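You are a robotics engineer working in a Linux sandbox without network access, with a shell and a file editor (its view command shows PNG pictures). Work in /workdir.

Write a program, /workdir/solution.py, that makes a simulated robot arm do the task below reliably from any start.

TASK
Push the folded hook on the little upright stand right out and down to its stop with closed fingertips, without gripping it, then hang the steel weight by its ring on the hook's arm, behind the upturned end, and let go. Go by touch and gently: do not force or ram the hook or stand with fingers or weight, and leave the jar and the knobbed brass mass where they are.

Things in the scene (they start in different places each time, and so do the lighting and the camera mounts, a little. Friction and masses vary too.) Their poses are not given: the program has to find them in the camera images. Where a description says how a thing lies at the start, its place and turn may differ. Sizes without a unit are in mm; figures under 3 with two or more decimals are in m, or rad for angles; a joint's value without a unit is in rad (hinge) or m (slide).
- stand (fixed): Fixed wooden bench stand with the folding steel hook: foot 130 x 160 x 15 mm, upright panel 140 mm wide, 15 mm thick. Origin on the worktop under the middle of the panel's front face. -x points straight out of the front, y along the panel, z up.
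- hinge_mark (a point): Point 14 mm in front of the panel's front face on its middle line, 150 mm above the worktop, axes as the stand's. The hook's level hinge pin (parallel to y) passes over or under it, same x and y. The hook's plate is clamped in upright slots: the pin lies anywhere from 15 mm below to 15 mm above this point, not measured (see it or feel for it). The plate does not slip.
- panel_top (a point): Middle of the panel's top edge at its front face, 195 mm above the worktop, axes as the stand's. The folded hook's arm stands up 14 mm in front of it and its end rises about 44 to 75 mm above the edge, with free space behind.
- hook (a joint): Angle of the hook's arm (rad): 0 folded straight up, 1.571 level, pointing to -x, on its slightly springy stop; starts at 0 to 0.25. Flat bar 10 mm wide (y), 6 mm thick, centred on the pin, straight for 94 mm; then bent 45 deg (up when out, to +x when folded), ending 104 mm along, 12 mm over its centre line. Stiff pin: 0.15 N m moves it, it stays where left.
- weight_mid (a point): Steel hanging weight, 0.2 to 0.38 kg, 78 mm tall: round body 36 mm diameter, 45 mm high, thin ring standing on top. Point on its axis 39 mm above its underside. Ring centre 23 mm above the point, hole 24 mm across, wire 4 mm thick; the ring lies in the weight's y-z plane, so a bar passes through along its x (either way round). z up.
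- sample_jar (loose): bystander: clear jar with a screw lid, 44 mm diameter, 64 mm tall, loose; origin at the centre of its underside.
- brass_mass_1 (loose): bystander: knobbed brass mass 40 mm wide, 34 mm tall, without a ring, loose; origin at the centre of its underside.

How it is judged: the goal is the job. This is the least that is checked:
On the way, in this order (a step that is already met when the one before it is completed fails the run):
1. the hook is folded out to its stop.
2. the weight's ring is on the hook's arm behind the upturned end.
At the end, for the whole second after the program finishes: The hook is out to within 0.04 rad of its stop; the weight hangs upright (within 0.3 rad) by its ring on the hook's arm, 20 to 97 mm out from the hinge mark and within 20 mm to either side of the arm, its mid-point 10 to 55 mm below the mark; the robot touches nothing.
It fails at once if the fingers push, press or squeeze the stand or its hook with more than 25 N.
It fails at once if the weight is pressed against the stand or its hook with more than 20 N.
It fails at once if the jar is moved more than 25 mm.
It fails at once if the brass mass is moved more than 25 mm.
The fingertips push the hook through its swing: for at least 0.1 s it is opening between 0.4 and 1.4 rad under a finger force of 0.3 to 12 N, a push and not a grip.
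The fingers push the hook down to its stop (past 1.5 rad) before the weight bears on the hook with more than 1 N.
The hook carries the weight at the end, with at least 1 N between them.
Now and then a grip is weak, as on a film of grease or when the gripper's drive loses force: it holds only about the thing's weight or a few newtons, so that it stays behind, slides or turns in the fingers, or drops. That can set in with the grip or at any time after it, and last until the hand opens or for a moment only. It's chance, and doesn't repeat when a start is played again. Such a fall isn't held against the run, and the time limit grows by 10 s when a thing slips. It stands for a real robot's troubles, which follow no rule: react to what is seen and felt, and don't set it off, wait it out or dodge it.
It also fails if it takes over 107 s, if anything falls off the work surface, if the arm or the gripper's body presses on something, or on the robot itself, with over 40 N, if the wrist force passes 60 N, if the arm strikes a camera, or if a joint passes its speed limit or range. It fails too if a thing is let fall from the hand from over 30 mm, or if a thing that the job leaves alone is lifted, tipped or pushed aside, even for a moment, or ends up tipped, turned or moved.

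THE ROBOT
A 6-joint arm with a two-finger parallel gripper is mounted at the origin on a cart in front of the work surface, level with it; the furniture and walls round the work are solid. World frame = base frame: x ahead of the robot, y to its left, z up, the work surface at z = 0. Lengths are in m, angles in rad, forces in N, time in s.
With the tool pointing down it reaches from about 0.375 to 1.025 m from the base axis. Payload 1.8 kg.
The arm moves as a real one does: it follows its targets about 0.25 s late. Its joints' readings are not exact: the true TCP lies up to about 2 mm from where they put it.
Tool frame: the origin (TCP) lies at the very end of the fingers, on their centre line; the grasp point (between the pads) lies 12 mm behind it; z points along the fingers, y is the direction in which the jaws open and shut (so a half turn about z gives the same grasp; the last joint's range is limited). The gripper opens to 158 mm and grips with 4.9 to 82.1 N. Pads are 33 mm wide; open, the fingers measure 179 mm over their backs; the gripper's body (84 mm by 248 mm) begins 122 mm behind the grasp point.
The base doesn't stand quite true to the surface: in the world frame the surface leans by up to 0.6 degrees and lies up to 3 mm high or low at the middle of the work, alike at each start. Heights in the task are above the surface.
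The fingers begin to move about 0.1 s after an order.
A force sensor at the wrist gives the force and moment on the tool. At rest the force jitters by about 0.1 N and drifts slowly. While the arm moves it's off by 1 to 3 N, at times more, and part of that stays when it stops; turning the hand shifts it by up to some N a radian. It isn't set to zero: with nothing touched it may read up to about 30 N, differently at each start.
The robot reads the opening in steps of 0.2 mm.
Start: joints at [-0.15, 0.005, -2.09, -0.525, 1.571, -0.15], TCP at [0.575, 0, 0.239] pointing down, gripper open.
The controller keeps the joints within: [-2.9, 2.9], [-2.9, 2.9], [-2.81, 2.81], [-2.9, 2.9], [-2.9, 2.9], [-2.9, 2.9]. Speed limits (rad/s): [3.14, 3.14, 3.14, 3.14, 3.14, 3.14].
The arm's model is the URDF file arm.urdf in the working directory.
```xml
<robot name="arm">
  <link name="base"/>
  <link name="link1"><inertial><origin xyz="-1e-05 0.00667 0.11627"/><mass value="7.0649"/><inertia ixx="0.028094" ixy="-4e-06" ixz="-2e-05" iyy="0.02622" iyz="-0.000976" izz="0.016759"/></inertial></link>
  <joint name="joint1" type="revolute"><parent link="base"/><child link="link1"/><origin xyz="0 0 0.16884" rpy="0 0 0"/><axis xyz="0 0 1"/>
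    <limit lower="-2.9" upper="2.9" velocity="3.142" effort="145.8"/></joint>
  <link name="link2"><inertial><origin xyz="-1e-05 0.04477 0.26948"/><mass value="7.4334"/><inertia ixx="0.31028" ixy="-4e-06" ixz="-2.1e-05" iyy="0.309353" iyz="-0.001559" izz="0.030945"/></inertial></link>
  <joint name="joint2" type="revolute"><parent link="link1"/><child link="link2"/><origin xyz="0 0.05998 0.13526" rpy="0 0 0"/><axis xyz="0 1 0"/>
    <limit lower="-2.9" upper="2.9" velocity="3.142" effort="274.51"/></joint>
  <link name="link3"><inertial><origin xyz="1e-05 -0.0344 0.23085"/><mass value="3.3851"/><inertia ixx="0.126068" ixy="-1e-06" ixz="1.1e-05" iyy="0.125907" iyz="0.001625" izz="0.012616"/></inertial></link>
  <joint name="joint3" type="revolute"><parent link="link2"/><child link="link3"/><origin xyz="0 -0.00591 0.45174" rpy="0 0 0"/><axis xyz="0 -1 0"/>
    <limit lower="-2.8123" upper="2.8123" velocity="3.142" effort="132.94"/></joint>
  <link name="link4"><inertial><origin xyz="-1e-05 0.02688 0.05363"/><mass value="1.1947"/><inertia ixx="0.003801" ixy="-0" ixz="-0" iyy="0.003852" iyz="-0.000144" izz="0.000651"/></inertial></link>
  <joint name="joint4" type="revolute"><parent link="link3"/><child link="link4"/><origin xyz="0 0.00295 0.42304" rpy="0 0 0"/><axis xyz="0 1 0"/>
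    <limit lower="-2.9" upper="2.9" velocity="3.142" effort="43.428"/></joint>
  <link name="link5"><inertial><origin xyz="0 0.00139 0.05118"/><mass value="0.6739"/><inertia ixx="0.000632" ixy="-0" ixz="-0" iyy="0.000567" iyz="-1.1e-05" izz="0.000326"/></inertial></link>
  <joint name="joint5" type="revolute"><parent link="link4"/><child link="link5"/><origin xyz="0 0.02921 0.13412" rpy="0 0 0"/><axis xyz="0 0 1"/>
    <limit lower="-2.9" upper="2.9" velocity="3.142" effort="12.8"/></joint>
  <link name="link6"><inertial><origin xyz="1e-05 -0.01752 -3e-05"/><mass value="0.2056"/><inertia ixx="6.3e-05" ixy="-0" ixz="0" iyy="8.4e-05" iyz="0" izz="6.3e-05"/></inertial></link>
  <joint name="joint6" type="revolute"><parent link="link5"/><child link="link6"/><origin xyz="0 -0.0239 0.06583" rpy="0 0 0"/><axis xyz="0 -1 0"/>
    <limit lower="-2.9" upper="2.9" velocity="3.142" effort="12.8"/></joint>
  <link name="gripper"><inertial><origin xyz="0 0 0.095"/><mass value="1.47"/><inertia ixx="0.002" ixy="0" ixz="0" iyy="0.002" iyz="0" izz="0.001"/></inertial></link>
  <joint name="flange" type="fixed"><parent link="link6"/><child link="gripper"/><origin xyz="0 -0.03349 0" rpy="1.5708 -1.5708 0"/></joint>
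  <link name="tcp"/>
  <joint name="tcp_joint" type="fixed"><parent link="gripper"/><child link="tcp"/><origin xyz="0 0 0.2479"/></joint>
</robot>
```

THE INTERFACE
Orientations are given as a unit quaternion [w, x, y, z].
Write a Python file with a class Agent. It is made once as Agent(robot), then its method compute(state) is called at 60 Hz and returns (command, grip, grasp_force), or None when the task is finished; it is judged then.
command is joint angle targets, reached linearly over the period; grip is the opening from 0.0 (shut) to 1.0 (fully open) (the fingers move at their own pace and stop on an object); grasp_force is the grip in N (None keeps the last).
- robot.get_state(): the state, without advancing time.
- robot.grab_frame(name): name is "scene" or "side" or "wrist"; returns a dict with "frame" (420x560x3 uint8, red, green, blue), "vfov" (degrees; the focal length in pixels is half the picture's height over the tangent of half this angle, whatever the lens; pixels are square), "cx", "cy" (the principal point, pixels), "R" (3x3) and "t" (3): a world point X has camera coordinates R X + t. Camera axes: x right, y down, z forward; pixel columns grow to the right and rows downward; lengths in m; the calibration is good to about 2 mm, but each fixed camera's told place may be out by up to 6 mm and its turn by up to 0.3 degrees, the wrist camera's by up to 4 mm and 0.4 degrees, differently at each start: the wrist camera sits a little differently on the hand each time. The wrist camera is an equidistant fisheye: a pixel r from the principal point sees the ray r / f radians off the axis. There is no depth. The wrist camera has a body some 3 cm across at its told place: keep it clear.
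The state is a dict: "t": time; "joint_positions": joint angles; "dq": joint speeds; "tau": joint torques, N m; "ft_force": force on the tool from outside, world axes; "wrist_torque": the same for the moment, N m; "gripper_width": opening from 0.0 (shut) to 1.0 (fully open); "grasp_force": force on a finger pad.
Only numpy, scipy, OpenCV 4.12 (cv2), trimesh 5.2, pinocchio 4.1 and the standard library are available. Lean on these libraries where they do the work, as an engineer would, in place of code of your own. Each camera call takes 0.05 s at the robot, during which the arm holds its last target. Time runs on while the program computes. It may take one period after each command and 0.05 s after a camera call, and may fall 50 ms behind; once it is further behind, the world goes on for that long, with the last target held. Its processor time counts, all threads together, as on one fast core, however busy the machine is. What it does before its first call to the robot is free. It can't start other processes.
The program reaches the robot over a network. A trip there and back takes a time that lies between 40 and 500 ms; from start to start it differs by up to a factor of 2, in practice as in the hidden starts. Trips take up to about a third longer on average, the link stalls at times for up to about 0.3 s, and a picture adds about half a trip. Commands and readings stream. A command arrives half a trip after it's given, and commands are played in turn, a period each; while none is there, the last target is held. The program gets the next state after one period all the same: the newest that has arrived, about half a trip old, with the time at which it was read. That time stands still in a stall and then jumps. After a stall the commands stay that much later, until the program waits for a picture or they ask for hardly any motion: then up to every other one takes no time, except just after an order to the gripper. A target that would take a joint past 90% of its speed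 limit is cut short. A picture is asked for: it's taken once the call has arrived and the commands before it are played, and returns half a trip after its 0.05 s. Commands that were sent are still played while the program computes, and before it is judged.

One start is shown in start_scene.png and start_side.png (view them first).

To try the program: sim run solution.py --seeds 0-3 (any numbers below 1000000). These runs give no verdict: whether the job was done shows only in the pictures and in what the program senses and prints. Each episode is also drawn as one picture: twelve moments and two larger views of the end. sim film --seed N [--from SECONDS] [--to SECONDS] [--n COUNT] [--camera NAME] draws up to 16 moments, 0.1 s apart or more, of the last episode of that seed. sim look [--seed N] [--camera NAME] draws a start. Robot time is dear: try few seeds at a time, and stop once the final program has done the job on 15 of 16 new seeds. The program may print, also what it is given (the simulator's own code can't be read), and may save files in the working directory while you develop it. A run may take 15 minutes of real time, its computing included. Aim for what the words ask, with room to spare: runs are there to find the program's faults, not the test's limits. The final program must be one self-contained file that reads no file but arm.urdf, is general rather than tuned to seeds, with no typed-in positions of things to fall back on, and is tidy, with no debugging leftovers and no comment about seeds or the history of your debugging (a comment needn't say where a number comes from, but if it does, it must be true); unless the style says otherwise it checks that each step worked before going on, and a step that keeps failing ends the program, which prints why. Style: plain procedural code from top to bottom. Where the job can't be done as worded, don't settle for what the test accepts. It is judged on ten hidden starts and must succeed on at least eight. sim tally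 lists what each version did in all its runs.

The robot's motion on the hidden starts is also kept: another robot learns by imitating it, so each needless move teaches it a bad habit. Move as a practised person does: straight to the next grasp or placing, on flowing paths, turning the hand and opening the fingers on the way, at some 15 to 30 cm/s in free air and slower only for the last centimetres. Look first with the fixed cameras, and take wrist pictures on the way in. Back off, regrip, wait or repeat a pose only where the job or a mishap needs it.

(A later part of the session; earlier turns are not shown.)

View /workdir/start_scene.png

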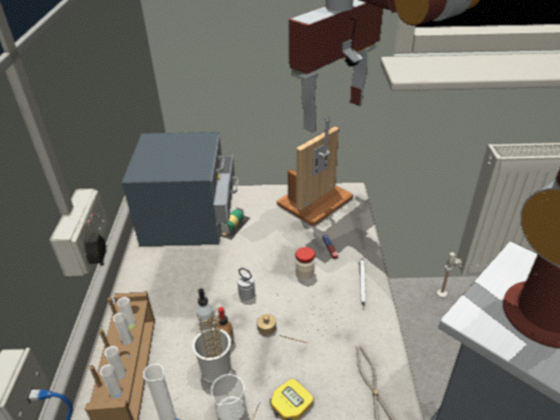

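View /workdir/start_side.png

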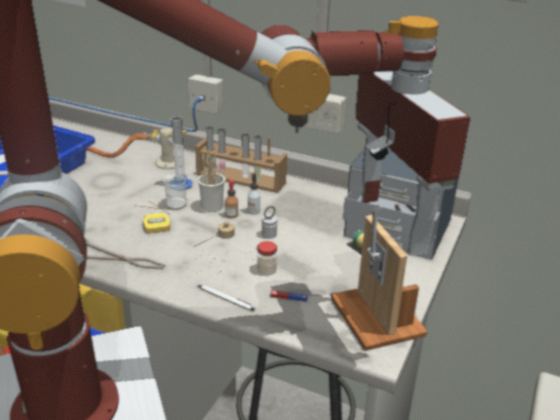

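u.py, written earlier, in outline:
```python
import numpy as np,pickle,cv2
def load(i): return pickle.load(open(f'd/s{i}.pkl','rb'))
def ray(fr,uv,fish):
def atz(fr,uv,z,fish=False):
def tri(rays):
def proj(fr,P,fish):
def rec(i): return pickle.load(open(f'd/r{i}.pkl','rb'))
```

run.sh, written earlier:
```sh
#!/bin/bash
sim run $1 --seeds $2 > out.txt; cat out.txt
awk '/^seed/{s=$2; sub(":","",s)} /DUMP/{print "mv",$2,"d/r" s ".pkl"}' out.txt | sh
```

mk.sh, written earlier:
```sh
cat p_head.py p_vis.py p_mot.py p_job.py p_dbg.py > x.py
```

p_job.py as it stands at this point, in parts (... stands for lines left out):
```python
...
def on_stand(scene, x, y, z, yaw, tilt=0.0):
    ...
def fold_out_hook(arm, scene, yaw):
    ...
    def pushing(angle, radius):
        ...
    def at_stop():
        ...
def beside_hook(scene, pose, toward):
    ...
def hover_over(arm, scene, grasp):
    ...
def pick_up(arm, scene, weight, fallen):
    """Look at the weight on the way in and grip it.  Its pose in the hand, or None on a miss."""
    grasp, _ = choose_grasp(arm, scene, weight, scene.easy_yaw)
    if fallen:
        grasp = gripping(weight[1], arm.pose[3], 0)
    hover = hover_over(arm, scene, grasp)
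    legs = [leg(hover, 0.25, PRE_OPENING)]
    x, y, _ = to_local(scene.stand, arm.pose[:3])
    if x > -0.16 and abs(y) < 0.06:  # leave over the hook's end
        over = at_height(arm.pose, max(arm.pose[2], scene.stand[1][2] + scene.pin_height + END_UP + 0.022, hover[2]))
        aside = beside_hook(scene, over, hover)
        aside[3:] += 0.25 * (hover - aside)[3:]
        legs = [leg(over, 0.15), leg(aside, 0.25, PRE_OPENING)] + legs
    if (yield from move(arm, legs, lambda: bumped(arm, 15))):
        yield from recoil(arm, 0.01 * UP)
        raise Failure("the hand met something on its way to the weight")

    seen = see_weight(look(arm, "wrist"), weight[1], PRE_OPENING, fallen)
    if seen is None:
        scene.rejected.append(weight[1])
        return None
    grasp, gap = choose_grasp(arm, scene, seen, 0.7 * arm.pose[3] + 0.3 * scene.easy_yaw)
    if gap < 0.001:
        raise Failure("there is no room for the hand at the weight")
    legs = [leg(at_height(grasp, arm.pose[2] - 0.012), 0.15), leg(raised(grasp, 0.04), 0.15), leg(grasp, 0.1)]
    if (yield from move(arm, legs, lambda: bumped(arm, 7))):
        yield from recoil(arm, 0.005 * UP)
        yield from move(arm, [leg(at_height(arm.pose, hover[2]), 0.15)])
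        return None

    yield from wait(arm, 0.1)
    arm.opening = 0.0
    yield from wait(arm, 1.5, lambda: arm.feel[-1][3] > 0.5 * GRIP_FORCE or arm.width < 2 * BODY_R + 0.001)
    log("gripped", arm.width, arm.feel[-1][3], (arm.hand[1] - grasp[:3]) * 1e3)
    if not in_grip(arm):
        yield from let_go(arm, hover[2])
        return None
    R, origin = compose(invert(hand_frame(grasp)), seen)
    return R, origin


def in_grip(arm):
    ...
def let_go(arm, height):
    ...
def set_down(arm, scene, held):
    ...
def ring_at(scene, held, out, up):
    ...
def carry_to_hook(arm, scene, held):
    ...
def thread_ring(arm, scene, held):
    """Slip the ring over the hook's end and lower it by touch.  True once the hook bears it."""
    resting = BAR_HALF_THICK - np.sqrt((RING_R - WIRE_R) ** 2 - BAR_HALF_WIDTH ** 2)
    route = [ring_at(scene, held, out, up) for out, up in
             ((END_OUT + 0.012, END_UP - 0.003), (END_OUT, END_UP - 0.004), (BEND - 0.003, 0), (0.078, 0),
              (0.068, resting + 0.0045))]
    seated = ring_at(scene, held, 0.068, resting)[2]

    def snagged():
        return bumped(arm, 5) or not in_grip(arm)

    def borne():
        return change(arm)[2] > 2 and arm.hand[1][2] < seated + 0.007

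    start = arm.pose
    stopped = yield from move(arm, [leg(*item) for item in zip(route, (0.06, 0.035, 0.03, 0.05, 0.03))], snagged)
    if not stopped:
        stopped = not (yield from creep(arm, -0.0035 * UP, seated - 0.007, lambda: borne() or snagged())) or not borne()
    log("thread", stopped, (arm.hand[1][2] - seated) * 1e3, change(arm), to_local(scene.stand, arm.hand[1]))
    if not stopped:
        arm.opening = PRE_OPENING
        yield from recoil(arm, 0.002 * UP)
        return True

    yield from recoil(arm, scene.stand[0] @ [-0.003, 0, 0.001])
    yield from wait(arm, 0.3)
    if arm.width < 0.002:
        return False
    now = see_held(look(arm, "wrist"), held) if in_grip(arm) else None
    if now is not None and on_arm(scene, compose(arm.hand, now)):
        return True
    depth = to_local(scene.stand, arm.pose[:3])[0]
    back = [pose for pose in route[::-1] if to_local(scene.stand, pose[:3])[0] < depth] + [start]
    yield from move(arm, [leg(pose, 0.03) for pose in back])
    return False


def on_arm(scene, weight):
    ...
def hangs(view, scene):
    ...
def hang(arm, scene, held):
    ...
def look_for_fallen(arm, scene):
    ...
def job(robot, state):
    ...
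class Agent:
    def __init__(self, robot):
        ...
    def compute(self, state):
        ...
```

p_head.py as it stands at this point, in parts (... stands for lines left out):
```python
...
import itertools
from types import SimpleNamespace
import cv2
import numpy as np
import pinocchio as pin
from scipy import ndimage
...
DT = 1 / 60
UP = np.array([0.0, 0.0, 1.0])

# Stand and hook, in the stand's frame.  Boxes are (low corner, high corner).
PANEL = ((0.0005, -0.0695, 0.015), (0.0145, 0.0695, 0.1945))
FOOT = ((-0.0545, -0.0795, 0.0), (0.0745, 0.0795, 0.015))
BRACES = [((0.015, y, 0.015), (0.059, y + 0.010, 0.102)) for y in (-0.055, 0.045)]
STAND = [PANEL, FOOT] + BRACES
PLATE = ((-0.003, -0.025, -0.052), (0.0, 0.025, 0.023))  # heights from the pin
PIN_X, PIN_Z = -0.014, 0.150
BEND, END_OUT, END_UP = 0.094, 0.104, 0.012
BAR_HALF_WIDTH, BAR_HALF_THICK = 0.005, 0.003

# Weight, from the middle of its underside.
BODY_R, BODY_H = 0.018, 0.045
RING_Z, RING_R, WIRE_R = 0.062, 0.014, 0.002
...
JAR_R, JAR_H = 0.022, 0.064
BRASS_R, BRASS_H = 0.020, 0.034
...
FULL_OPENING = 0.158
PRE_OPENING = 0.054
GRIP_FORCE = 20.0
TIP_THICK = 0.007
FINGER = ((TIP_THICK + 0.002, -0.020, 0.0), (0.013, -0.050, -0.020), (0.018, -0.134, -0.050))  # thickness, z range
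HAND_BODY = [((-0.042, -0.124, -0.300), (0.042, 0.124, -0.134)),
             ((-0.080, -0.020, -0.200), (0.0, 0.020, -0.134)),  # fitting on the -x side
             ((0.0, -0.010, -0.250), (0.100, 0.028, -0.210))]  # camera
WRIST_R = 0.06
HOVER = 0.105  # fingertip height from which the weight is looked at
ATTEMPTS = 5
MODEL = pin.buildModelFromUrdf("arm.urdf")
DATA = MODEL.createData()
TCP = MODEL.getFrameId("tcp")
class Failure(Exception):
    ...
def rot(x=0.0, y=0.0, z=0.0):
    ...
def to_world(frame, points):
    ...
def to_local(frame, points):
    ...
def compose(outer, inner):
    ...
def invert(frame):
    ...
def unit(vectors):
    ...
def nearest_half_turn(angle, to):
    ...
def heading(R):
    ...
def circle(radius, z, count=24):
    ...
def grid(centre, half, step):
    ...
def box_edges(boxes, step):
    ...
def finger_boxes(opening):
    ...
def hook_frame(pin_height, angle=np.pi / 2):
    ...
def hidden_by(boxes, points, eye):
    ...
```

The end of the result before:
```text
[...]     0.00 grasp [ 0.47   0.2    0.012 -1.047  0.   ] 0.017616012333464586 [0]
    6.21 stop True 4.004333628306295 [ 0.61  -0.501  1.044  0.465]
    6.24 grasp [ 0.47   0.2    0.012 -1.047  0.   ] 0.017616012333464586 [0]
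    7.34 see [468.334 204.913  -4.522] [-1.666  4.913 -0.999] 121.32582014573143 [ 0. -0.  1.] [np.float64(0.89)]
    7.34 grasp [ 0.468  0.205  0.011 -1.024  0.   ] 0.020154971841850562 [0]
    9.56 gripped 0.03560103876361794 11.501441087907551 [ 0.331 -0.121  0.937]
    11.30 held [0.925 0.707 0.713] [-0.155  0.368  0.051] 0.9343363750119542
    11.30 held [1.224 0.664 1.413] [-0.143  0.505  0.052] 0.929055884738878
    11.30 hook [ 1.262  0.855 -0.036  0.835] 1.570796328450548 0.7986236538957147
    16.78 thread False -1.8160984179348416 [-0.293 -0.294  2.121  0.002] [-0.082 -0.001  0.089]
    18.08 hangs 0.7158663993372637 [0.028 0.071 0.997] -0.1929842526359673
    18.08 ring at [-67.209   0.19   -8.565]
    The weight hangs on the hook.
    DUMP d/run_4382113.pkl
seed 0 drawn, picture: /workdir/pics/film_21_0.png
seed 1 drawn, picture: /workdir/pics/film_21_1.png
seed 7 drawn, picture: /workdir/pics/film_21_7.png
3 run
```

```bash
cd /workdir; cat > pl.py <<'E'
from u import *
import sys
r=rec(sys.argv[1]);T=np.array(r['trace'])
sp=np.r_[0,np.linalg.norm(np.diff(T[:,1:4],axis=0),axis=1)*60]
plot(T,[('z',T[:,[3,8]]),('speed',sp),('F',T[:,9:12]-T[0,9:12]),('w',T[:,[12,29]]),('gf',np.minimum(T[:,13],25)),('yaw tilt',T[:,4:6])],H=200)
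E
python3 pl.py 7
```

View /workdir/v.png

View /workdir/pics/film_21_1.png

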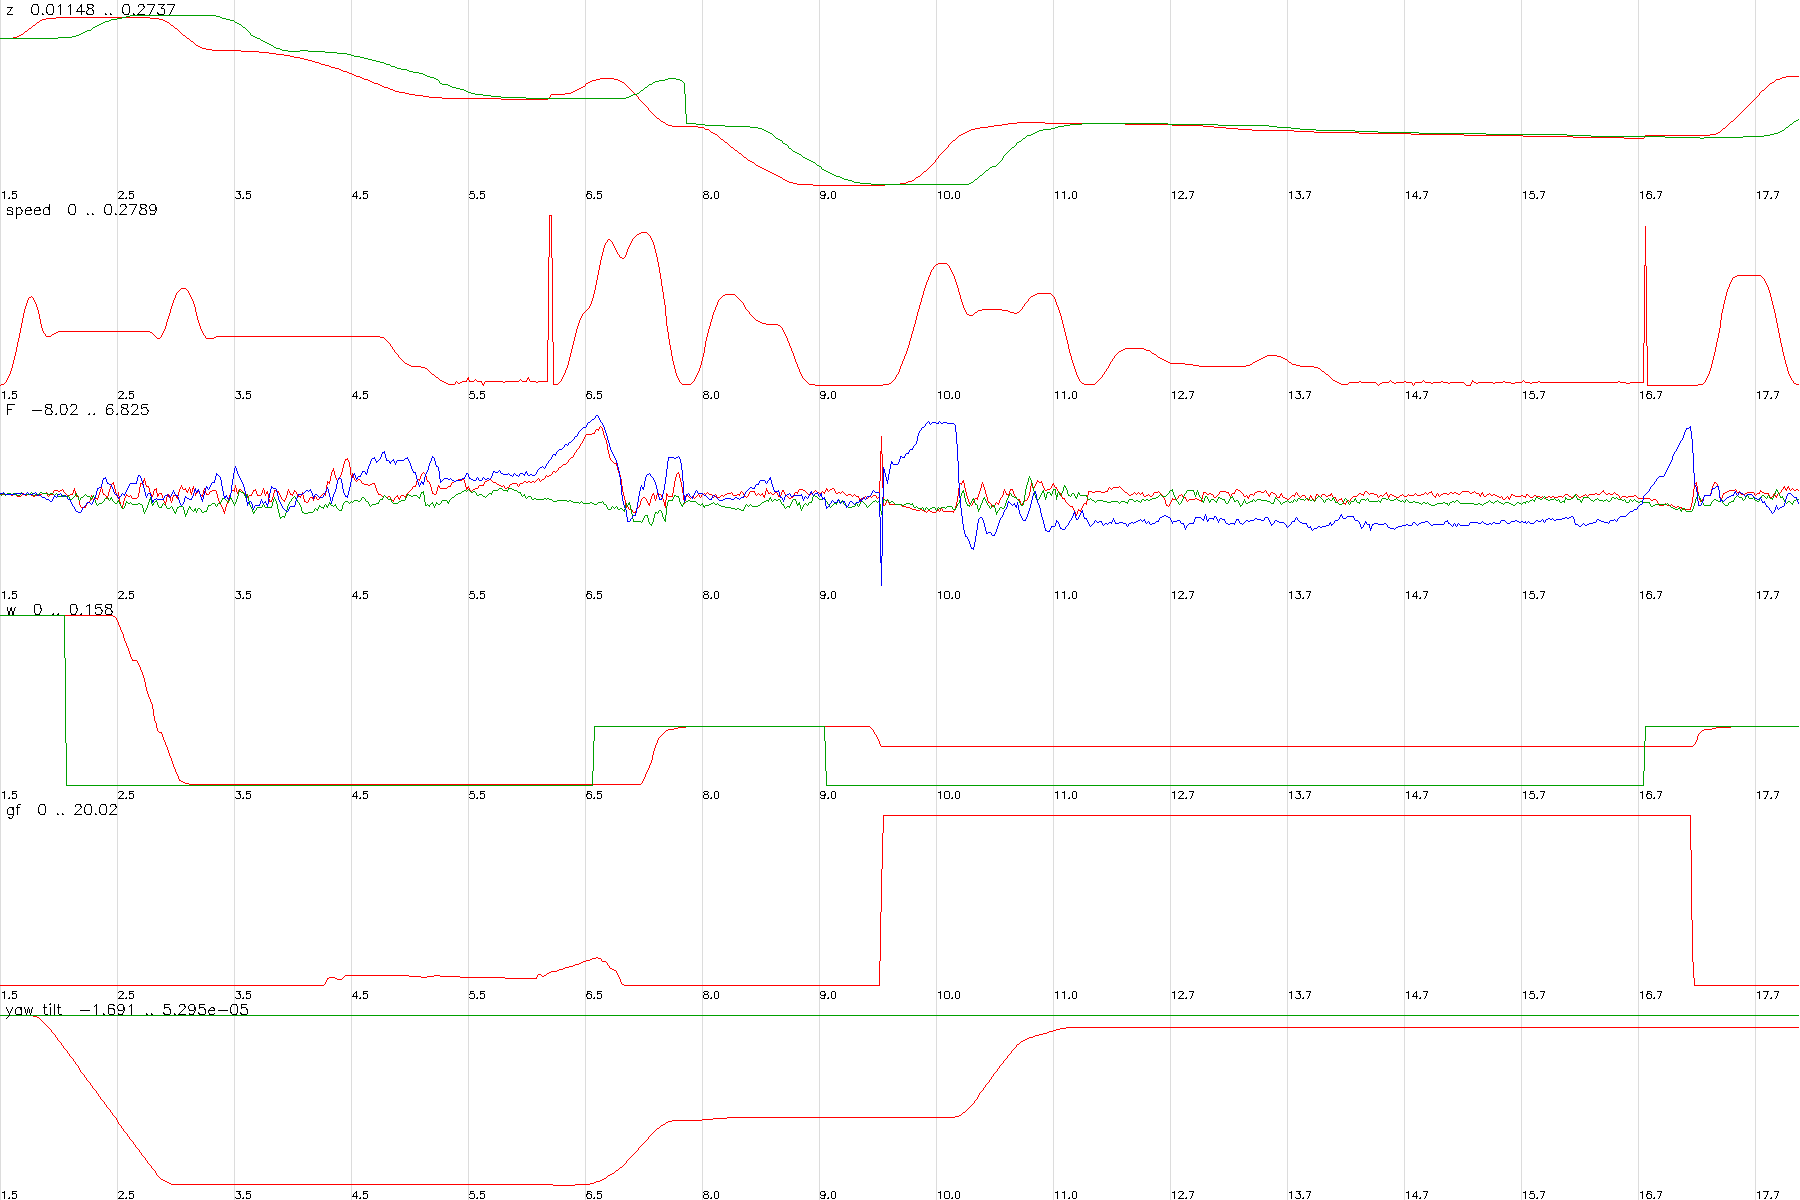

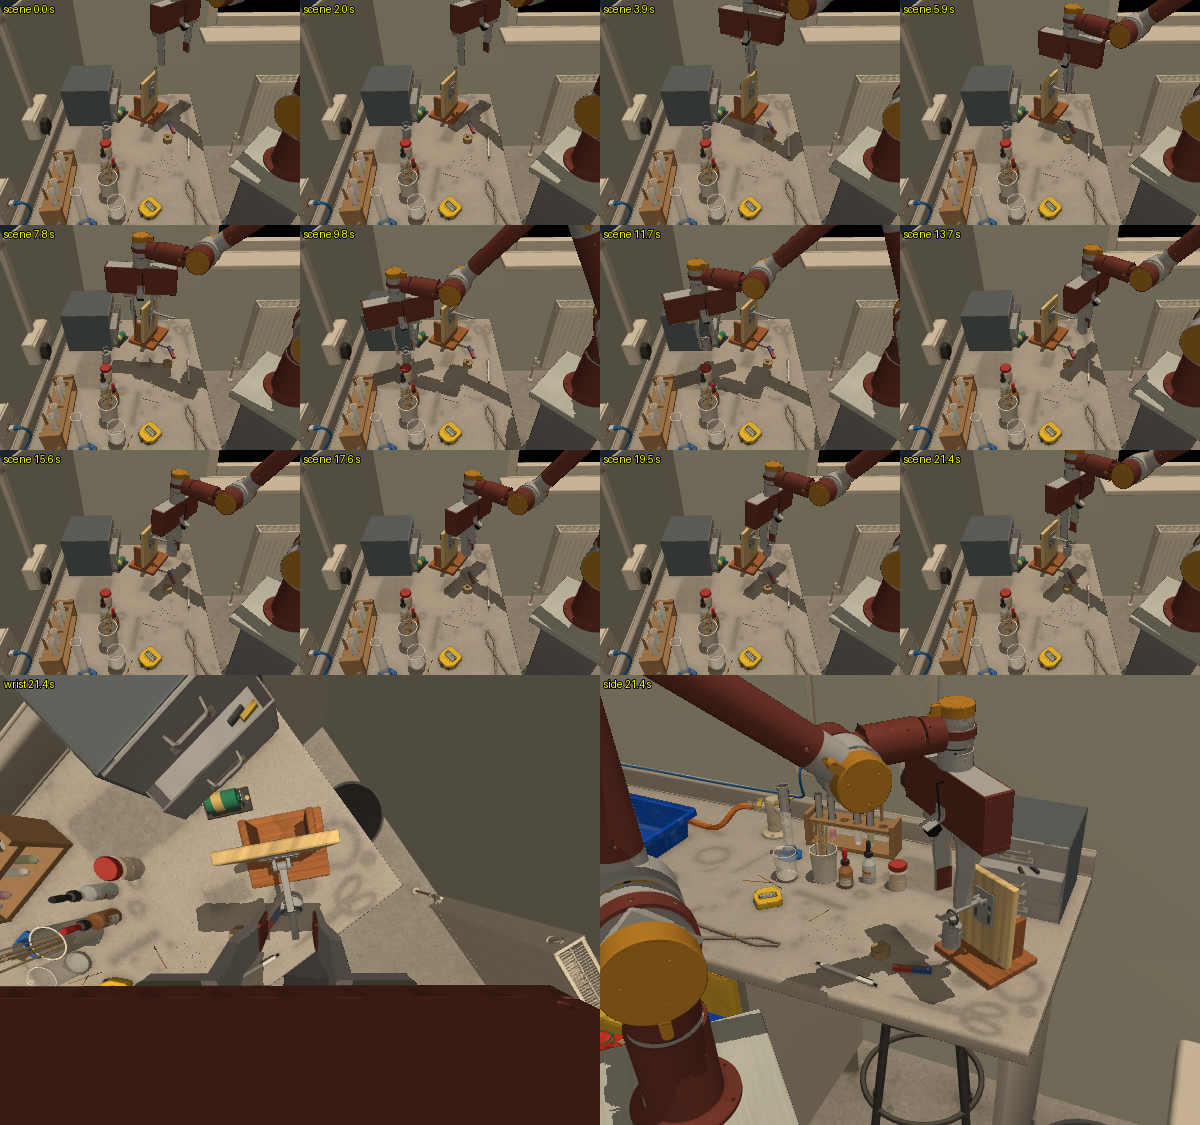

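```bash
cd /workdir; python3 - <<'E'
j=open('p_job.py').read()
j=j.replace('''    R, origin = compose(invert(hand_frame(grasp)), seen)
    return R, origin''','''    return compose(invert(arm.hand), seen)''')
j=j.replace("resting + 0.0045","resting + 0.003").replace("-0.0035 * UP, seated","-0.004 * UP, seated").replace("(0.06, 0.035, 0.03, 0.05, 0.03)","(0.08, 0.04, 0.035, 0.05, 0.035)")
open('p_job.py','w').write(j)
h=open('p_head.py').read()
h=h.replace("-0.052), (0.0, 0.025, 0.023)","-0.054), (0.0, 0.025, 0.021)")
open('p_head.py','w').write(h)
E
cat > f.sh <<'E'
grep -v -e 'weight?' -e ' mount ' -e ' jar ' -e DUMP -e printed -e ' stand ' | sed 's/(forces smoothed.*limit)//; s/np.float64//g' | sed -E 's/([0-9]\.[0-9]{3})[0-9]+/\1/g'
E
sh mk.sh; ./run.sh x.py 2-5,8-11 | sh f.sh
```

```text
seed 2: ran (32.94 s, 4.58 s of it while the program computed)
  peaks : {'wrist_N': 18.02, 'joint_speed': 0.51}
    0.00 grasp [0.494 0.292 0.014 1.396 0.   ] 0.008 [76]
    8.02 stop True 0.866 [ 0.55  -0.918  1.09   0.66 ]
    8.05 grasp [0.494 0.292 0.014 1.396 0.   ] 0.008 [76]
    10.98 see [491.453 291.611  -1.892] [-2.547 -0.389 -0.015] 143.181 [ 0. -0.  1.] [(0.96)]
    10.98 grasp [0.491 0.292 0.026 1.801 0.   ] 0.008 [54]
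    14.21 gripped 0.035 6.686 [0.723 0.264 1.254]
    14.21 set down [ 0.437  0.279  0.027 -0.897 -0.   ]
    19.18 landed 0.543
    20.39 grasp [ 0.438  0.28   0.014 -0.199  0.   ] 0.016 [0]
    21.20 see [439.755 281.821  -3.308] [ 1.755  1.821 -1.431] 168.740 [0. 0. 1.] [(0.94)]
    21.20 grasp [ 0.44   0.282  0.013 -0.197  0.   ] 0.014 [0]
    23.27 gripped 0.035 20.171 [ 0.836 -0.169  1.362]
    25.06 held [-0.22   0.25   0.624] [-0.083  0.005 -0.128] 0.954
    25.06 held [-0.242  0.253  0.568] [-0.083 -0.011 -0.133] 0.954
    25.06 hook [ 0.083 -0.13  -0.037  0.63 ] 1.570 0.866
    29.62 thread False -1.859 [-0.511  0.337  2.07   0.001] [-0.08   0.     0.098]
    30.63 hangs 0.868 [ 0.002 -0.006  1.   ] -0.120
    30.63 ring at [-66.385   0.337  -8.935]
    The weight hangs on the hook.
seed 3: ran (20.8 s, 0.37 s of it while the program computed)
  peaks : {'wrist_N': 8.24, 'joint_speed': 0.48}
    0.00 grasp [0.506 0.264 0.014 1.047 0.   ] 0.008 [0]
    7.31 stop True -0.292 [ 1.011 -0.323  1.046  0.69 ]
    7.32 grasp [0.506 0.264 0.014 1.047 0.   ] 0.008 [0]
    8.76 see [503.332 263.081  -2.924] [-2.668 -0.919 -1.386] 73.546 [ 0. -0.  1.] [(0.83)]
    8.76 grasp [0.503 0.263 0.013 1.284 0.   ] 0.012 [0]
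    11.01 gripped 0.035 11.822 [0.956 0.374 1.5  ]
    13.16 held [-0.788 -0.867  0.345] [ 0.168 -0.369 -0.293] 0.797
    13.16 held [-1.891 -0.808 -2.213] [ 0.132 -1.065 -0.292] 0.778
    13.16 hook [ 0.117 -0.178 -0.02   0.259] 1.570 0.760
    17.59 thread False -1.290 [0.212 0.573 2.118 0.003] [-0.079  0.     0.084]
    18.87 hangs 0.745 [ 0.014 -0.012  1.   ] -0.184
    18.87 ring at [-66.006   0.54   -8.412]
    The weight hangs on the hook.
seed 4: ran (19.47 s, 0.44 s of it while the program computed)
  peaks : {'wrist_N': 9.0, 'joint_speed': 0.56}
    0.00 grasp [ 0.532  0.346  0.01  -1.047  0.   ] 0.015 [5]
    6.08 stop True 3.237 [ 2.243 -0.178  1.24   0.669]
    6.10 grasp [ 0.532  0.346  0.01  -1.047  0.   ] 0.015 [5]
    7.59 see [534.493 349.093  -6.13 ] [ 2.493  3.093 -0.602] 96.558 [ 0. -0.  1.] [(0.99)]
    7.59 grasp [ 0.534  0.349  0.01  -1.107  0.   ] 0.009 [5]
    9.72 gripped 0.035 20.104 [0.424 0.139 1.279]
    11.89 held [1.59  1.059 1.197] [-0.18   0.228  0.772] 0.948
    11.89 held [2.401 0.994 3.15 ] [-0.164  0.639  0.82 ] 0.968
    11.89 hook [2.448 0.179 0.076 0.83 ] 1.570 0.675
    16.51 thread False -3.121 [-0.59  -0.834  2.094  0.003] [-0.082 -0.001  0.097]
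    17.75 hangs 0.581 [-0.062 -0.07   0.996] -4.179
    17.75 ring at [-65.376   0.653  -7.062]
    The weight hangs on the hook.
seed 5: ran (21.62 s, 0.44 s of it while the program computed)
  peaks : {'wrist_N': 8.86, 'joint_speed': 0.44}
    0.00 grasp [0.53  0.45  0.011 1.745 0.   ] 0.011 [2]
    6.47 stop True 2.850 [3.296 0.083 1.023 0.638]
    6.51 grasp [0.53  0.45  0.011 1.745 0.   ] 0.011 [2]
    8.37 see [532.59  448.972  -7.   ] [ 2.59  -1.028 -1.71 ] 92.916 [0. 0. 1.] [(0.89)]
    8.37 grasp [0.533 0.449 0.009 1.796 0.   ] 0.014 [2]
    10.72 gripped 0.035 20.099 [0.237 0.384 1.749]
    13.22 held [-0.265 -0.545  1.081] [ 0.09  -0.35   0.173] 0.944
    13.22 held [-0.568 -0.531  0.384] [ 0.096 -0.546  0.105] 0.940
    13.22 hook [ 1.17  -0.583  0.017 -4.004] 1.570 0.751
    18.36 thread False -4.497 [-0.343 -0.534  2.12   0.005] [-0.081  0.     0.082]
    19.65 hangs 0.871 [ 0.024 -0.004  1.   ] -0.640
    19.65 ring at [-66.547  -0.734  -9.231]
    The weight hangs on the hook.
seed 8: ran (20.17 s, 0.34 s of it while the program computed)
  peaks : {'wrist_N': 7.24, 'joint_speed': 0.48}
    0.00 grasp [0.378 0.3   0.013 0.873 0.   ] 0.03 [0]
    6.48 stop True 0.944 [0.572 0.394 1.309 0.679]
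    6.52 grasp [0.378 0.3   0.013 0.873 0.   ] 0.03 [0]
    8.32 see [377.192 296.855  -3.317] [-0.808 -3.145 -0.483] 54.714 [-0. -0.  1.] [(0.96)]
    8.32 grasp [0.377 0.297 0.013 0.955 0.   ] 0.03 [0]
    10.41 gripped 0.035 11.801 [-0.258  1.137  1.16 ]
    12.71 held [-0.416  0.889  1.513] [ 0.117 -0.351 -1.561] 0.938
    12.71 held [0.255 0.847 3.046] [ 0.11   0.025 -1.575] 0.929
    12.71 hook [ 0.829 -0.677 -0.061 -4.186] 1.570 0.791
    17.15 thread False -1.566 [0.023 1.102 2.081 0.003] [-0.08   0.     0.085]
    18.36 hangs 0.915 [ 0.01  -0.016  1.   ] 0.373
    18.36 ring at [-66.131   0.389  -8.423]
    The weight hangs on the hook.
seed 9: ran (29.51 s, 0.87 s of it while the program computed)
  peaks : {'wrist_N': 7.89, 'joint_speed': 0.48}
    0.00 grasp [0.46  0.274 0.014 0.698 0.   ] 0.03 [0]
    6.93 stop True 1.306 [ 0.987 -0.618  1.155  0.503]
    6.95 grasp [0.46  0.274 0.014 0.698 0.   ] 0.03 [0]
    8.54 see [459.922 272.586  -4.202] [-0.078 -1.414 -2.051] 30.099 [ 0. -0.  1.] [(0.95)]
    8.54 grasp [0.46  0.273 0.012 0.525 0.   ] 0.03 [0]
    10.90 gripped 0.035 20.153 [0.193 0.754 1.306]
    11.95 lost 0.030 [ 0.151 -0.613 -1.93  -1.359] [0.455 0.271 0.045]
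    13.81 grasp [0.44  0.284 0.014 0.698 0.   ] 0.03 [0]
    16.33 see [438.96  284.999  -5.343] [-1.04   0.999 -3.192] 25.620 [ 0. -0.  1.] [(0.98), (0.3), (0.29), (0.31), (0.3), (0.37)]
    16.33 grasp [0.439 0.285 0.011 0.447 0.   ] 0.026 [0]
    19.03 gripped 0.035 20.143 [ 0.595 -0.078  1.006]
    21.24 held [-0.248 -0.314  2.065] [ 0.076 -0.435  0.189] 0.780
    21.24 held [ 0.205 -0.355  3.153] [ 0.089 -0.188  0.231] 0.785
    21.24 hook [ 0.796 -0.918 -0.038 -2.626] 1.570 0.781
    26.02 thread False -2.441 [-0.479  0.339  2.011  0.003] [-0.081  0.     0.099]
    27.47 hangs 0.880 [ 0.013 -0.019  1.   ] -0.114
    27.47 ring at [-66.128   0.521  -8.774]
    The weight hangs on the hook.
seed 10: ran (19.64 s, 0.31 s of it while the program computed)
  peaks : {'wrist_N': 8.56, 'joint_speed': 0.53}
    0.00 grasp [ 0.408  0.338  0.013 -1.047  0.   ] 0.03 [0]
    6.28 stop True 2.532 [ 2.287 -0.502  1.016  0.655]
    6.30 grasp [ 0.408  0.338  0.013 -1.047  0.   ] 0.03 [0]
    8.10 see [404.972 340.246  -3.15 ] [-3.028  2.246  0.008] 115.791 [ 0. -0.  1.] [(0.98)]
    8.10 grasp [ 0.405  0.34   0.013 -1.121  0.   ] 0.03 [0]
    10.12 gripped 0.035 20.131 [0.273 0.152 1.07 ]
    12.36 held [0.294 0.856 0.623] [-0.157 -0.046 -0.153] 0.948
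    12.36 held [0.508 0.829 1.12 ] [-0.146  0.072 -0.148] 0.948
    12.36 hook [ 0.78  -0.215 -0.026  2.962] 1.570 0.864
    16.68 thread False -2.124 [-0.342 -0.469  2.297  0.003] [-0.081 -0.001  0.096]
    17.88 hangs 0.899 [0.014 0.014 1.   ] -0.271
    17.88 ring at [-66.256  -0.076  -8.692]
    The weight hangs on the hook.
seed 11: ran (19.96 s, 0.65 s of it while the program computed)
  peaks : {'wrist_N': 9.24, 'joint_speed': 0.46}
    0.00 grasp [0.418 0.328 0.026 1.222 0.   ] 0.008 [15]
    6.57 stop True 1.682 [ 0.78  -1.013  1.118  0.541]
    6.60 grasp [0.418 0.328 0.026 1.222 0.   ] 0.008 [15]
    8.28 see [418.052 329.611  -2.805] [ 0.052  1.611 -0.874] 50.368 [0. 0. 1.] [(0.78)]
    8.28 grasp [0.418 0.33  0.025 1.228 0.   ] 0.008 [15]
    10.43 gripped 0.035 20.195 [ 0.787 -0.16   1.117]
    12.41 held [-1.712 -0.645  1.176] [ 0.135 -0.403  0.913] 0.965
    12.41 held [-2.385 -0.615 -0.4  ] [ 0.114 -0.715  0.908] 0.948
    12.41 hook [  0.717  -1.523  -0.136 -14.901] 1.570 0.638
    16.85 thread False -0.987 [-0.189  0.634  2.092  0.002] [-0.079  0.001  0.097]
    18.06 hangs 0.911 [ 0.    -0.024  1.   ] -0.034
    18.06 ring at [-66.421   0.819  -7.65 ]
    The weight hangs on the hook.
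seed 2 drawn, picture: /workdir/pics/film_29_2.png
seed 3 drawn, picture: /workdir/pics/film_29_3.png
seed 4 drawn, picture: /workdir/pics/film_29_4.png
seed 5 drawn, picture: /workdir/pics/film_29_5.png
seed 8 drawn, picture: /workdir/pics/film_29_8.png
seed 9 drawn, picture: /workdir/pics/film_29_9.png
seed 10 drawn, picture: /workdir/pics/film_29_10.png
seed 11 drawn, picture: /workdir/pics/film_29_11.png
8 run
```

```bash
cd /workdir; cat > lib.py <<'E'
exec(open('p_head.py').read()+open('p_vis.py').read()+open('p_mot.py').read()+open('p_job.py').read())
from u import load,rec
import time
np.set_printoptions(precision=2,suppress=True,linewidth=200)
L=[]
log=lambda *a:L.append(a)
def views(i):
    r=rec(i);S=r['shots']; V=[make_view(s[1],s[0]=='wrist') for s in S]
    m=calibrate_mount(V[2],forward(S[2][2]['joint_positions']))
    for v in V:
        if v.fisheye: remount(v,*m)
    return r,S,V
def logs(r,key): return [l[2] for l in r['log'] if l[2][0]==key]
E
cat > t11.py <<'E'
exec(open('lib.py').read())
def only(view,stand,boxes,tilt=1e-6):
    P,T=box_edges(boxes,.004)
    fr=lambda p:compose(stand,(rot(p[4],p[5],p[3]),p[:3]))
    def outline(p):
        s=~hidden_by(STAND,P,to_local(fr(p),view.eye)); return P[s],T[s]
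    p,q=fit_edges([(view.tint,.012,outline,lambda p,l:project(view,to_world(fr(p),l)))],np.zeros(6),[.01,.01,.02,.02,tilt,tilt],(5,3,2,2,2))
    return np.r_[(stand[1][2]+p[2])*1e3,np.degrees(p[4:])]
for i in (0,1,7,2,3,4,5,8,9,10,11):
    L.clear(); r,S,V=views(i); m=L[0][1]; stand,pz=find_stand(V[:2],V[2])
    w=logs(r,'see')[0]; W=(rot(z=np.radians(w[3])),w[1]/1e3)
    wz=fit_weight(V[3],W,np.eye(3),[.01,.01,.03,0,0,0,.3],.054)[0][1][2]*1e3
    off=logs(r,'stop')[0][2]-(2 if i in(0,1,7) else 0)
    print(i,m,'surf %.1f touch %.1f seat %.1f w %.1f %.1f'%(stand[1][2]*1e3,stand[1][2]*1e3+off,logs(r,'thread')[0][2],w[1][2],wz),only(V[2],stand,STAND)[0].round(1),only(V[2],stand,STAND,.02),only(V[-2],stand,[PANEL,FOOT])[0].round(1),only(V[-1],stand,[PANEL,FOOT],.02))
E
python3 t11.py
```

```text
0 [ 0.75 -0.57 -0.33 -0.72  4.35  1.5 ] surf -1.0 touch -0.5 seat -0.8 w -2.4 -3.3 -0.6 [-1.89  0.39 -0.21] -4.0 [-2.07  0.36 -0.17]
1 [ 0.49  2.74 -0.59 -1.42  3.09  0.81] surf -2.2 touch -0.7 seat -0.4 w -3.9 -6.2 0.1 [0.32 0.64 0.06] -3.3 [-2.44  0.4  -0.22]
7 [ 0.    1.1   0.3  -0.47  0.03  1.38] surf -3.4 touch -1.4 seat -1.8 w -4.5 -6.3 -3.5 [-1.8   0.03  0.23] -4.5 [-3.41  0.07  0.24]
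2 [ 1.39 -0.39 -1.8   0.32  3.46 -0.6 ] surf -1.7 touch -0.9 seat -1.9 w -1.9 -2.1 -1.2 [-2.64 -0.07 -0.21] -2.6 [-2.24 -0.03 -0.29]
3 [-0.71  0.32  0.78 -0.74  0.95  0.83] surf -1.4 touch -1.7 seat -1.3 w -2.9 -5.1 -1.6 [-1.23  0.41 -0.41] -4.6 [-2.58  0.41 -0.06]
4 [ 0.21  0.16 -2.46 -0.36 -5.71  0.83] surf -5.5 touch -2.2 seat -3.1 w -6.1 -6.8 -6.8 [-3.3   0.13  0.4 ] -3.5 [-4.38  0.1   0.5 ]
5 [-1.52 -0.45 -0.44  0.5  -7.63 -0.47] surf -4.7 touch -1.9 seat -4.5 w -7.0 -9.0 -6.1 [-4.34  0.14  0.35] -4.5 [-5.47  0.13  0.39]
8 [ 0.33  1.35  0.    0.32  0.74 -2.34] surf -2.6 touch -1.6 seat -1.6 w -3.3 -3.7 -2.9 [-3.55 -0.09 -0.18] -4.6 [-2.67  0.08 -0.14]
9 [-0.26 -1.27  0.46  0.3  -2.4   0.77] surf -2.1 touch -0.8 seat -2.4 w -4.2 -6.1 -1.7 [-1.78  0.6  -0.12] -4.0 [-2.25  0.25 -0.25]
10 [ 2.08  2.71 -2.44 -1.6  -1.42  0.92] surf -3.8 touch -1.2 seat -2.1 w -3.1 -3.8 -4.0 [-4.15  0.12 -0.01] -5.6 [-3.37  0.23  0.02]
11 [ 2.03 -1.08 -2.47  1.28  2.39 -0.97] surf -1.8 touch -0.1 seat -1.0 w -2.8 -4.3 -1.7 [-2.48 -0.02 -0.1 ] -4.4 [-1.24 -0.09 -0.2 ]
```

```bash
cd /workdir; cat > t12.py <<'E'
exec(open('lib.py').read())
for i in (2,3,11,4,5,1,7):
    r,S,V=views(i); stand,pz=find_stand(V[:2],V[2]); w=logs(r,'see')[0]; W=(rot(z=np.radians(w[3])),w[1]/1e3)
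    cl,by,bare=survey(V[:2]); cl=cl[np.linalg.norm((cl-W[1])[:,:2],axis=1)>.032]
    sc=SimpleNamespace(stand=stand,pin_height=pz,clutter=cl,bystanders=by)
    P=obstacles(sc,W[1]); pose=gripping(W[1]+.028*UP,heading(W[0]),0); loc=to_local(hand_frame(pose),P)
    d=np.min([np.linalg.norm(np.maximum(np.maximum(lo-loc,loc-hi),0),axis=1) for lo,hi in HAND_BODY+finger_boxes(PRE_OPENING)],0)
    k=np.argsort(d)[:4]; print(i,W[1]*1e3,'jar',(by[:96].mean(0)-W[1])[:2]*1e3,'brass',(by[96:].mean(0)-W[1])[:2]*1e3,d[k]*1e3,((P[k]-W[1])*1e3).round().tolist())
E
python3 t12.py; python3 pl.py 2; sim film --seed 9 --from 10.8 --to 13.8 --n 16 --camera wrist
```

View /workdir/v.png

```text
2 [491.45 291.61  -1.89] jar [-29.45  68.39] brass [58.55 36.39] [0.   0.   0.   1.77] [[19.0, 28.0, 22.0], [11.0, 36.0, 32.0], [11.0, 36.0, 22.0], [3.0, 36.0, 22.0]]
3 [503.33 263.08  -2.92] jar [-33.33  68.92] brass [-73.33 -31.08] [12.38 12.38 12.38 12.38] [[135.0, 17.0, 173.0], [135.0, 17.0, 213.0], [135.0, 17.0, 203.0], [135.0, 17.0, 193.0]]
11 [418.05 329.61  -2.81] jar [ -16.05 -105.61] brass [103.95 -53.61] [0.26 0.8  3.19 3.21] [[12.0, -34.0, 23.0], [20.0, -34.0, 23.0], [20.0, -26.0, 13.0], [12.0, -34.0, 13.0]]
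4 [534.49 349.09  -6.13] jar [-92.49  42.91] brass [-124.49  -81.09] [0. 0. 0. 0.] [[112.0, -29.0, 186.0], [112.0, -29.0, 176.0], [112.0, -29.0, 166.0], [112.0, -29.0, 196.0]]
5 [532.59 448.97  -7.  ] jar [-174.59 -184.97] brass [  49.41 -152.97] [7.38 7.38 7.38 7.38] [[-47.0, 23.0, 87.0], [-47.0, 23.0, 97.0], [-47.0, 23.0, 77.0], [-47.0, 23.0, 67.0]]
1 [612.23 375.23  -3.85] jar [-82.23  64.77] brass [-206.23 -155.23] [0. 0. 0. 0.] [[26.0, -71.0, 174.0], [26.0, -71.0, 184.0], [18.0, -87.0, 154.0], [58.0, -15.0, 164.0]]
7 [468.33 204.91  -4.52] jar [-58.33 187.09] brass [ 37.67 119.09] [18.9  19.93 20.15 20.45] [[-22.0, -53.0, 15.0], [24.0, -99.0, 148.0], [-38.0, -45.0, 15.0], [17.0, -98.0, 148.0]]
picture: /workdir/pics/part_0_9.png
```

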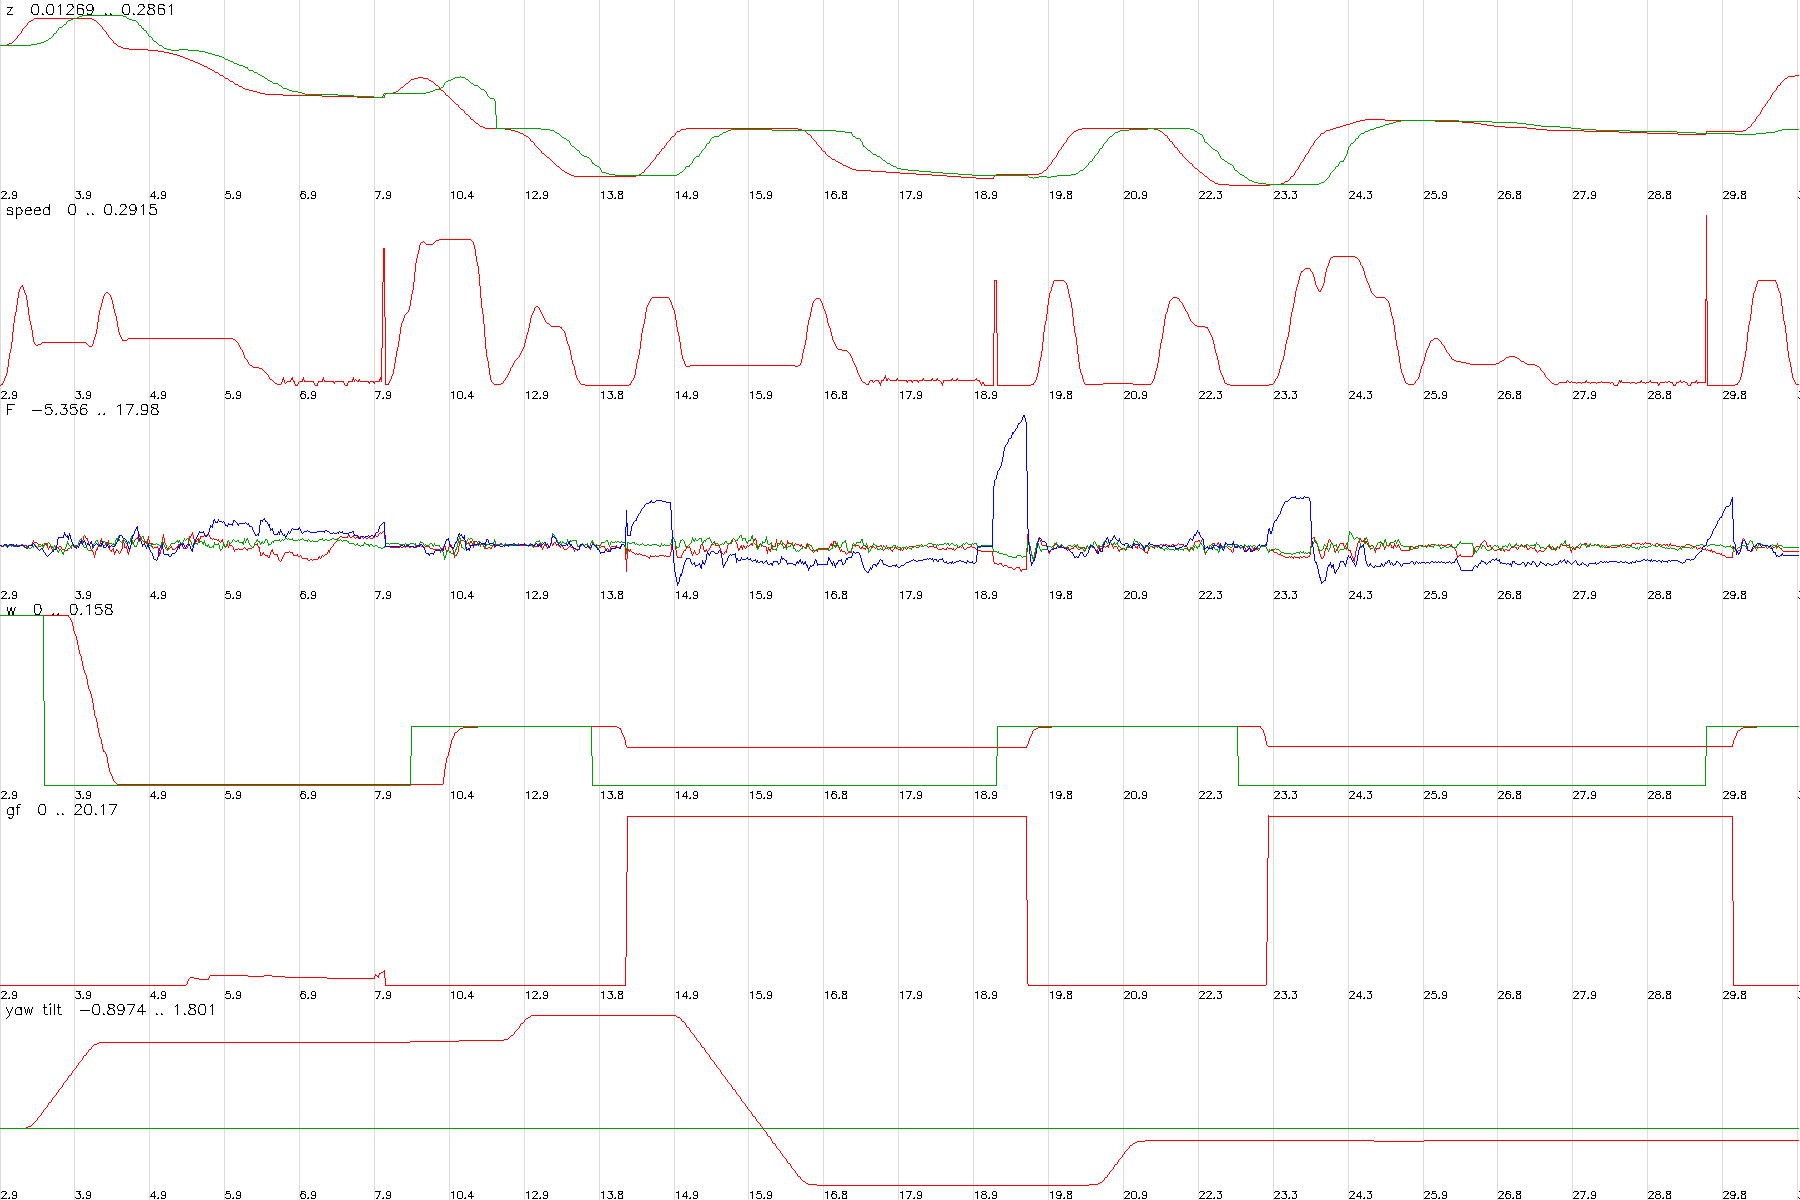

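View /workdir/pics/part_0_9.png

```bash
cd /workdir; python3 -c "
from u import *
np.set_printoptions(precision=2,suppress=True,linewidth=200)
r=rec(9);T=np.array(r['trace'])
k=[l[1] for l in r['log'] if l[2][0]=='gripped'][0]
for row in T[k-3:k+110:3]: print(row[0], row[[1,2,3,6,7,8,12]]*1e3,row[9:12]-T[k-20,9:12],row[13].round(2))"
```

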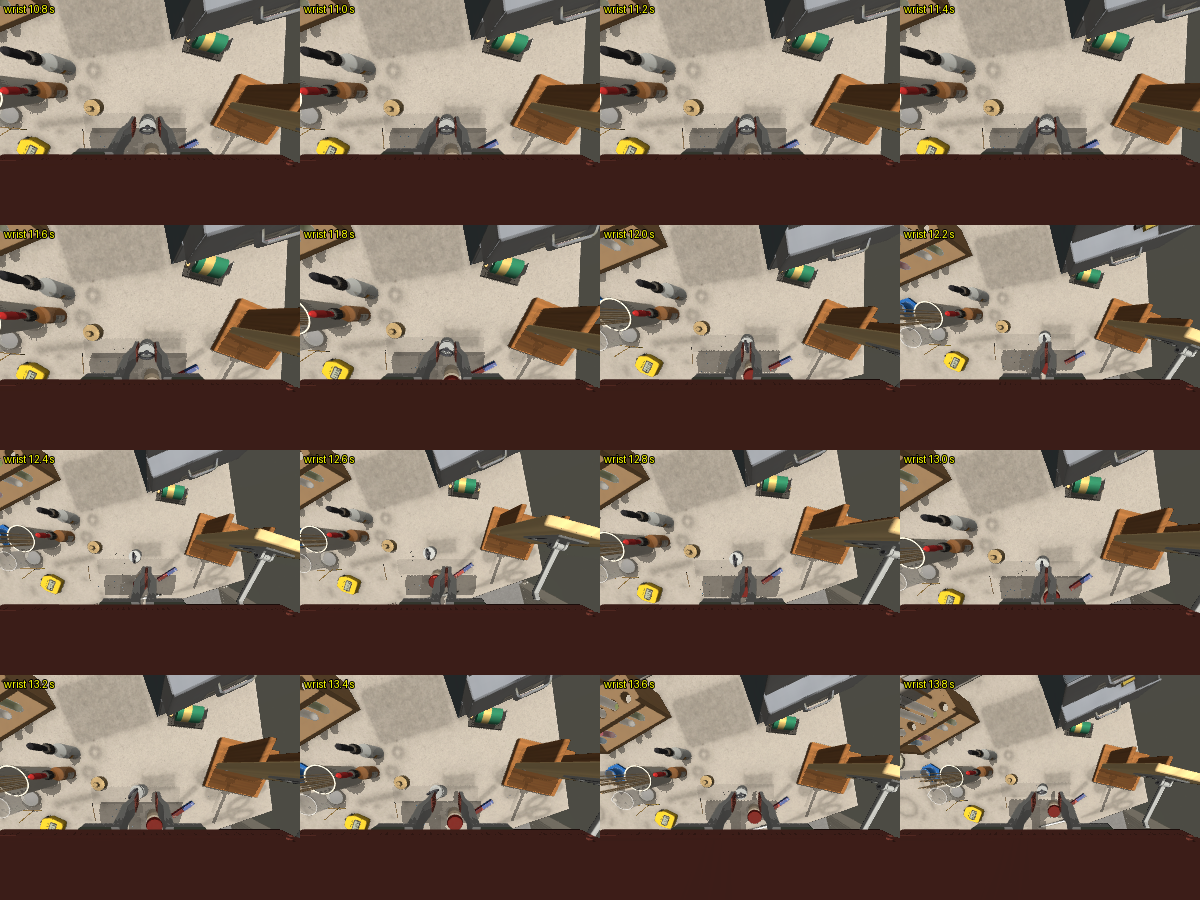

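```text
10.8667 [459.92 272.59  11.8  459.81 273.78  13.23  41.84] [ 0.31 -0.18  0.84] 0.0
10.9167 [459.92 272.59  11.8  460.13 273.67  13.13  35.37] [-0.24 -0.16  1.82] 19.99
10.9833 [459.92 272.59  11.85 460.31 273.77  13.11  35.37] [-0.62 -0.85  3.33] 19.99
11.0333 [459.92 272.59  12.22 460.42 273.83  13.09  35.37] [-0.95 -0.93  4.65] 20.0
11.0833 [459.92 272.59  13.36 460.46 273.95  13.07  35.37] [ 0.32 -0.66  2.51] 20.0
11.1333 [459.92 272.59  15.61 460.21 273.93  12.69  35.6 ] [ 0.23 -0.31  1.74] 10.49
11.1833 [459.92 272.59  19.34 459.85 273.8   12.34  35.6 ] [ 0.11 -0.54  1.48] 9.71
11.2083 [459.92 272.59  24.83 459.7  273.79  12.23  35.6 ] [ 0.2  -0.45  1.38] 9.64
11.2583 [459.92 272.59  32.08 459.55 273.76  12.08  35.6 ] [ 0.27 -0.53  1.66] 9.61
11.3333 [459.92 272.59  40.82 459.45 273.73  11.95  35.6 ] [ 0.06 -0.02  1.84] 9.6
11.3833 [459.92 272.59  50.49 459.43 273.72  11.89  35.6 ] [-0.21  0.07  1.68] 9.6
11.4333 [459.92 272.59  60.46 459.45 273.69  11.88  35.6 ] [-0.29  0.48  1.59] 9.6
11.4917 [459.91 272.51  70.41 459.48 273.61  11.87  35.6 ] [-0.48  0.54  1.85] 9.6
11.5417 [459.79 271.75  79.8  459.5  273.48  11.83  35.6 ] [-0.26  0.33  1.75] 9.6
11.5833 [459.37 269.17  87.77 459.57 273.37  11.85  35.6 ] [0.09 0.71 0.99] 9.6
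11.6333 [458.52 263.88  93.6  459.21 272.74  12.12  35.6 ] [-0.1  -0.19 -1.05] 9.59
11.675 [457.23 255.87  97.28 458.57 272.13  13.23  35.37] [-0.65 -0.46 -1.68] 9.52
11.725 [455.63 245.96  99.47 457.98 271.85  16.07  35.37] [ 0.11 -0.29 -2.33] 9.6
11.7833 [453.91 235.3  101.05 457.34 271.51  21.43  35.37] [ 0.02 -0.02 -1.47] 9.6
11.825 [452.17 224.54 102.57 456.86 271.25  26.34  35.37] [-0.01 -0.36 -1.13] 9.6
11.825 [450.44 213.79 104.09 456.86 271.25  26.34  35.37] [-0.01 -0.36 -1.13] 9.6
11.875 [448.7  203.03 105.6  456.01 270.89  32.97  35.37] [-0.29 -0.85 -0.41] 9.59
11.95 [446.97 192.28 107.12 455.47 270.99  44.87  30.05] [0.08 0.54 0.25] 6.93
12.0 [448.24 204.08  98.53 456.2  270.96  54.11  17.34] [ 0.88 -0.8   1.71] 0.0
12.05 [449.52 215.89  89.95 456.53 270.78  63.24   6.24] [-0.18  0.73  0.79] 0.0
12.1167 [450.8  227.7   81.36 456.16 268.12  73.97   3.01] [-0.86  2.27 -0.22] 0.99
12.1167 [452.07 239.5   72.77 456.16 268.12  73.97   3.01] [-0.86  2.27 -0.22] 0.99
12.2167 [453.35 251.31  64.18 458.69 259.75  89.03   0.46] [1.27 0.8  1.33] 0.0
12.2667 [454.62 263.12  55.6  459.09 252.64  94.58   0.46] [1.38 0.1  2.66] 0.0
12.275 [455.47 270.99  49.87 458.86 251.33  95.19   0.46] [1.32 0.36 2.49] 0.0
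12.325 [455.47 270.99  49.87 456.67 242.49  97.77   0.46] [0.31 0.78 0.77] 0.0
12.4333 [455.47 270.99  49.87 452.42 221.11 102.26   0.46] [-0.19 -0.58  0.83] 0.0
12.4917 [455.47 270.99  49.87 451.15 211.04 104.37   0.46] [-0.48 -3.3   1.29] 0.0
12.5417 [455.47 270.99  49.87 450.43 207.39 104.48   0.46] [ 0.43 -3.3   2.84] 0.0
12.575 [455.47 270.99  49.87 449.36 207.27 102.83   0.46] [ 0.33 -1.46  1.17] 0.0
12.625 [455.47 270.99  49.87 449.38 208.78  99.39   0.46] [-1.35 -1.39  1.17] 0.0
12.6583 [455.47 270.99  49.99 450.71 211.36  96.28   0.46] [ 1.85 -1.95  2.36] 0.0
12.7083 [455.47 270.99  50.94 450.23 217.32  89.11   0.46] [ 0.44 -2.07  1.29] 0.0
```

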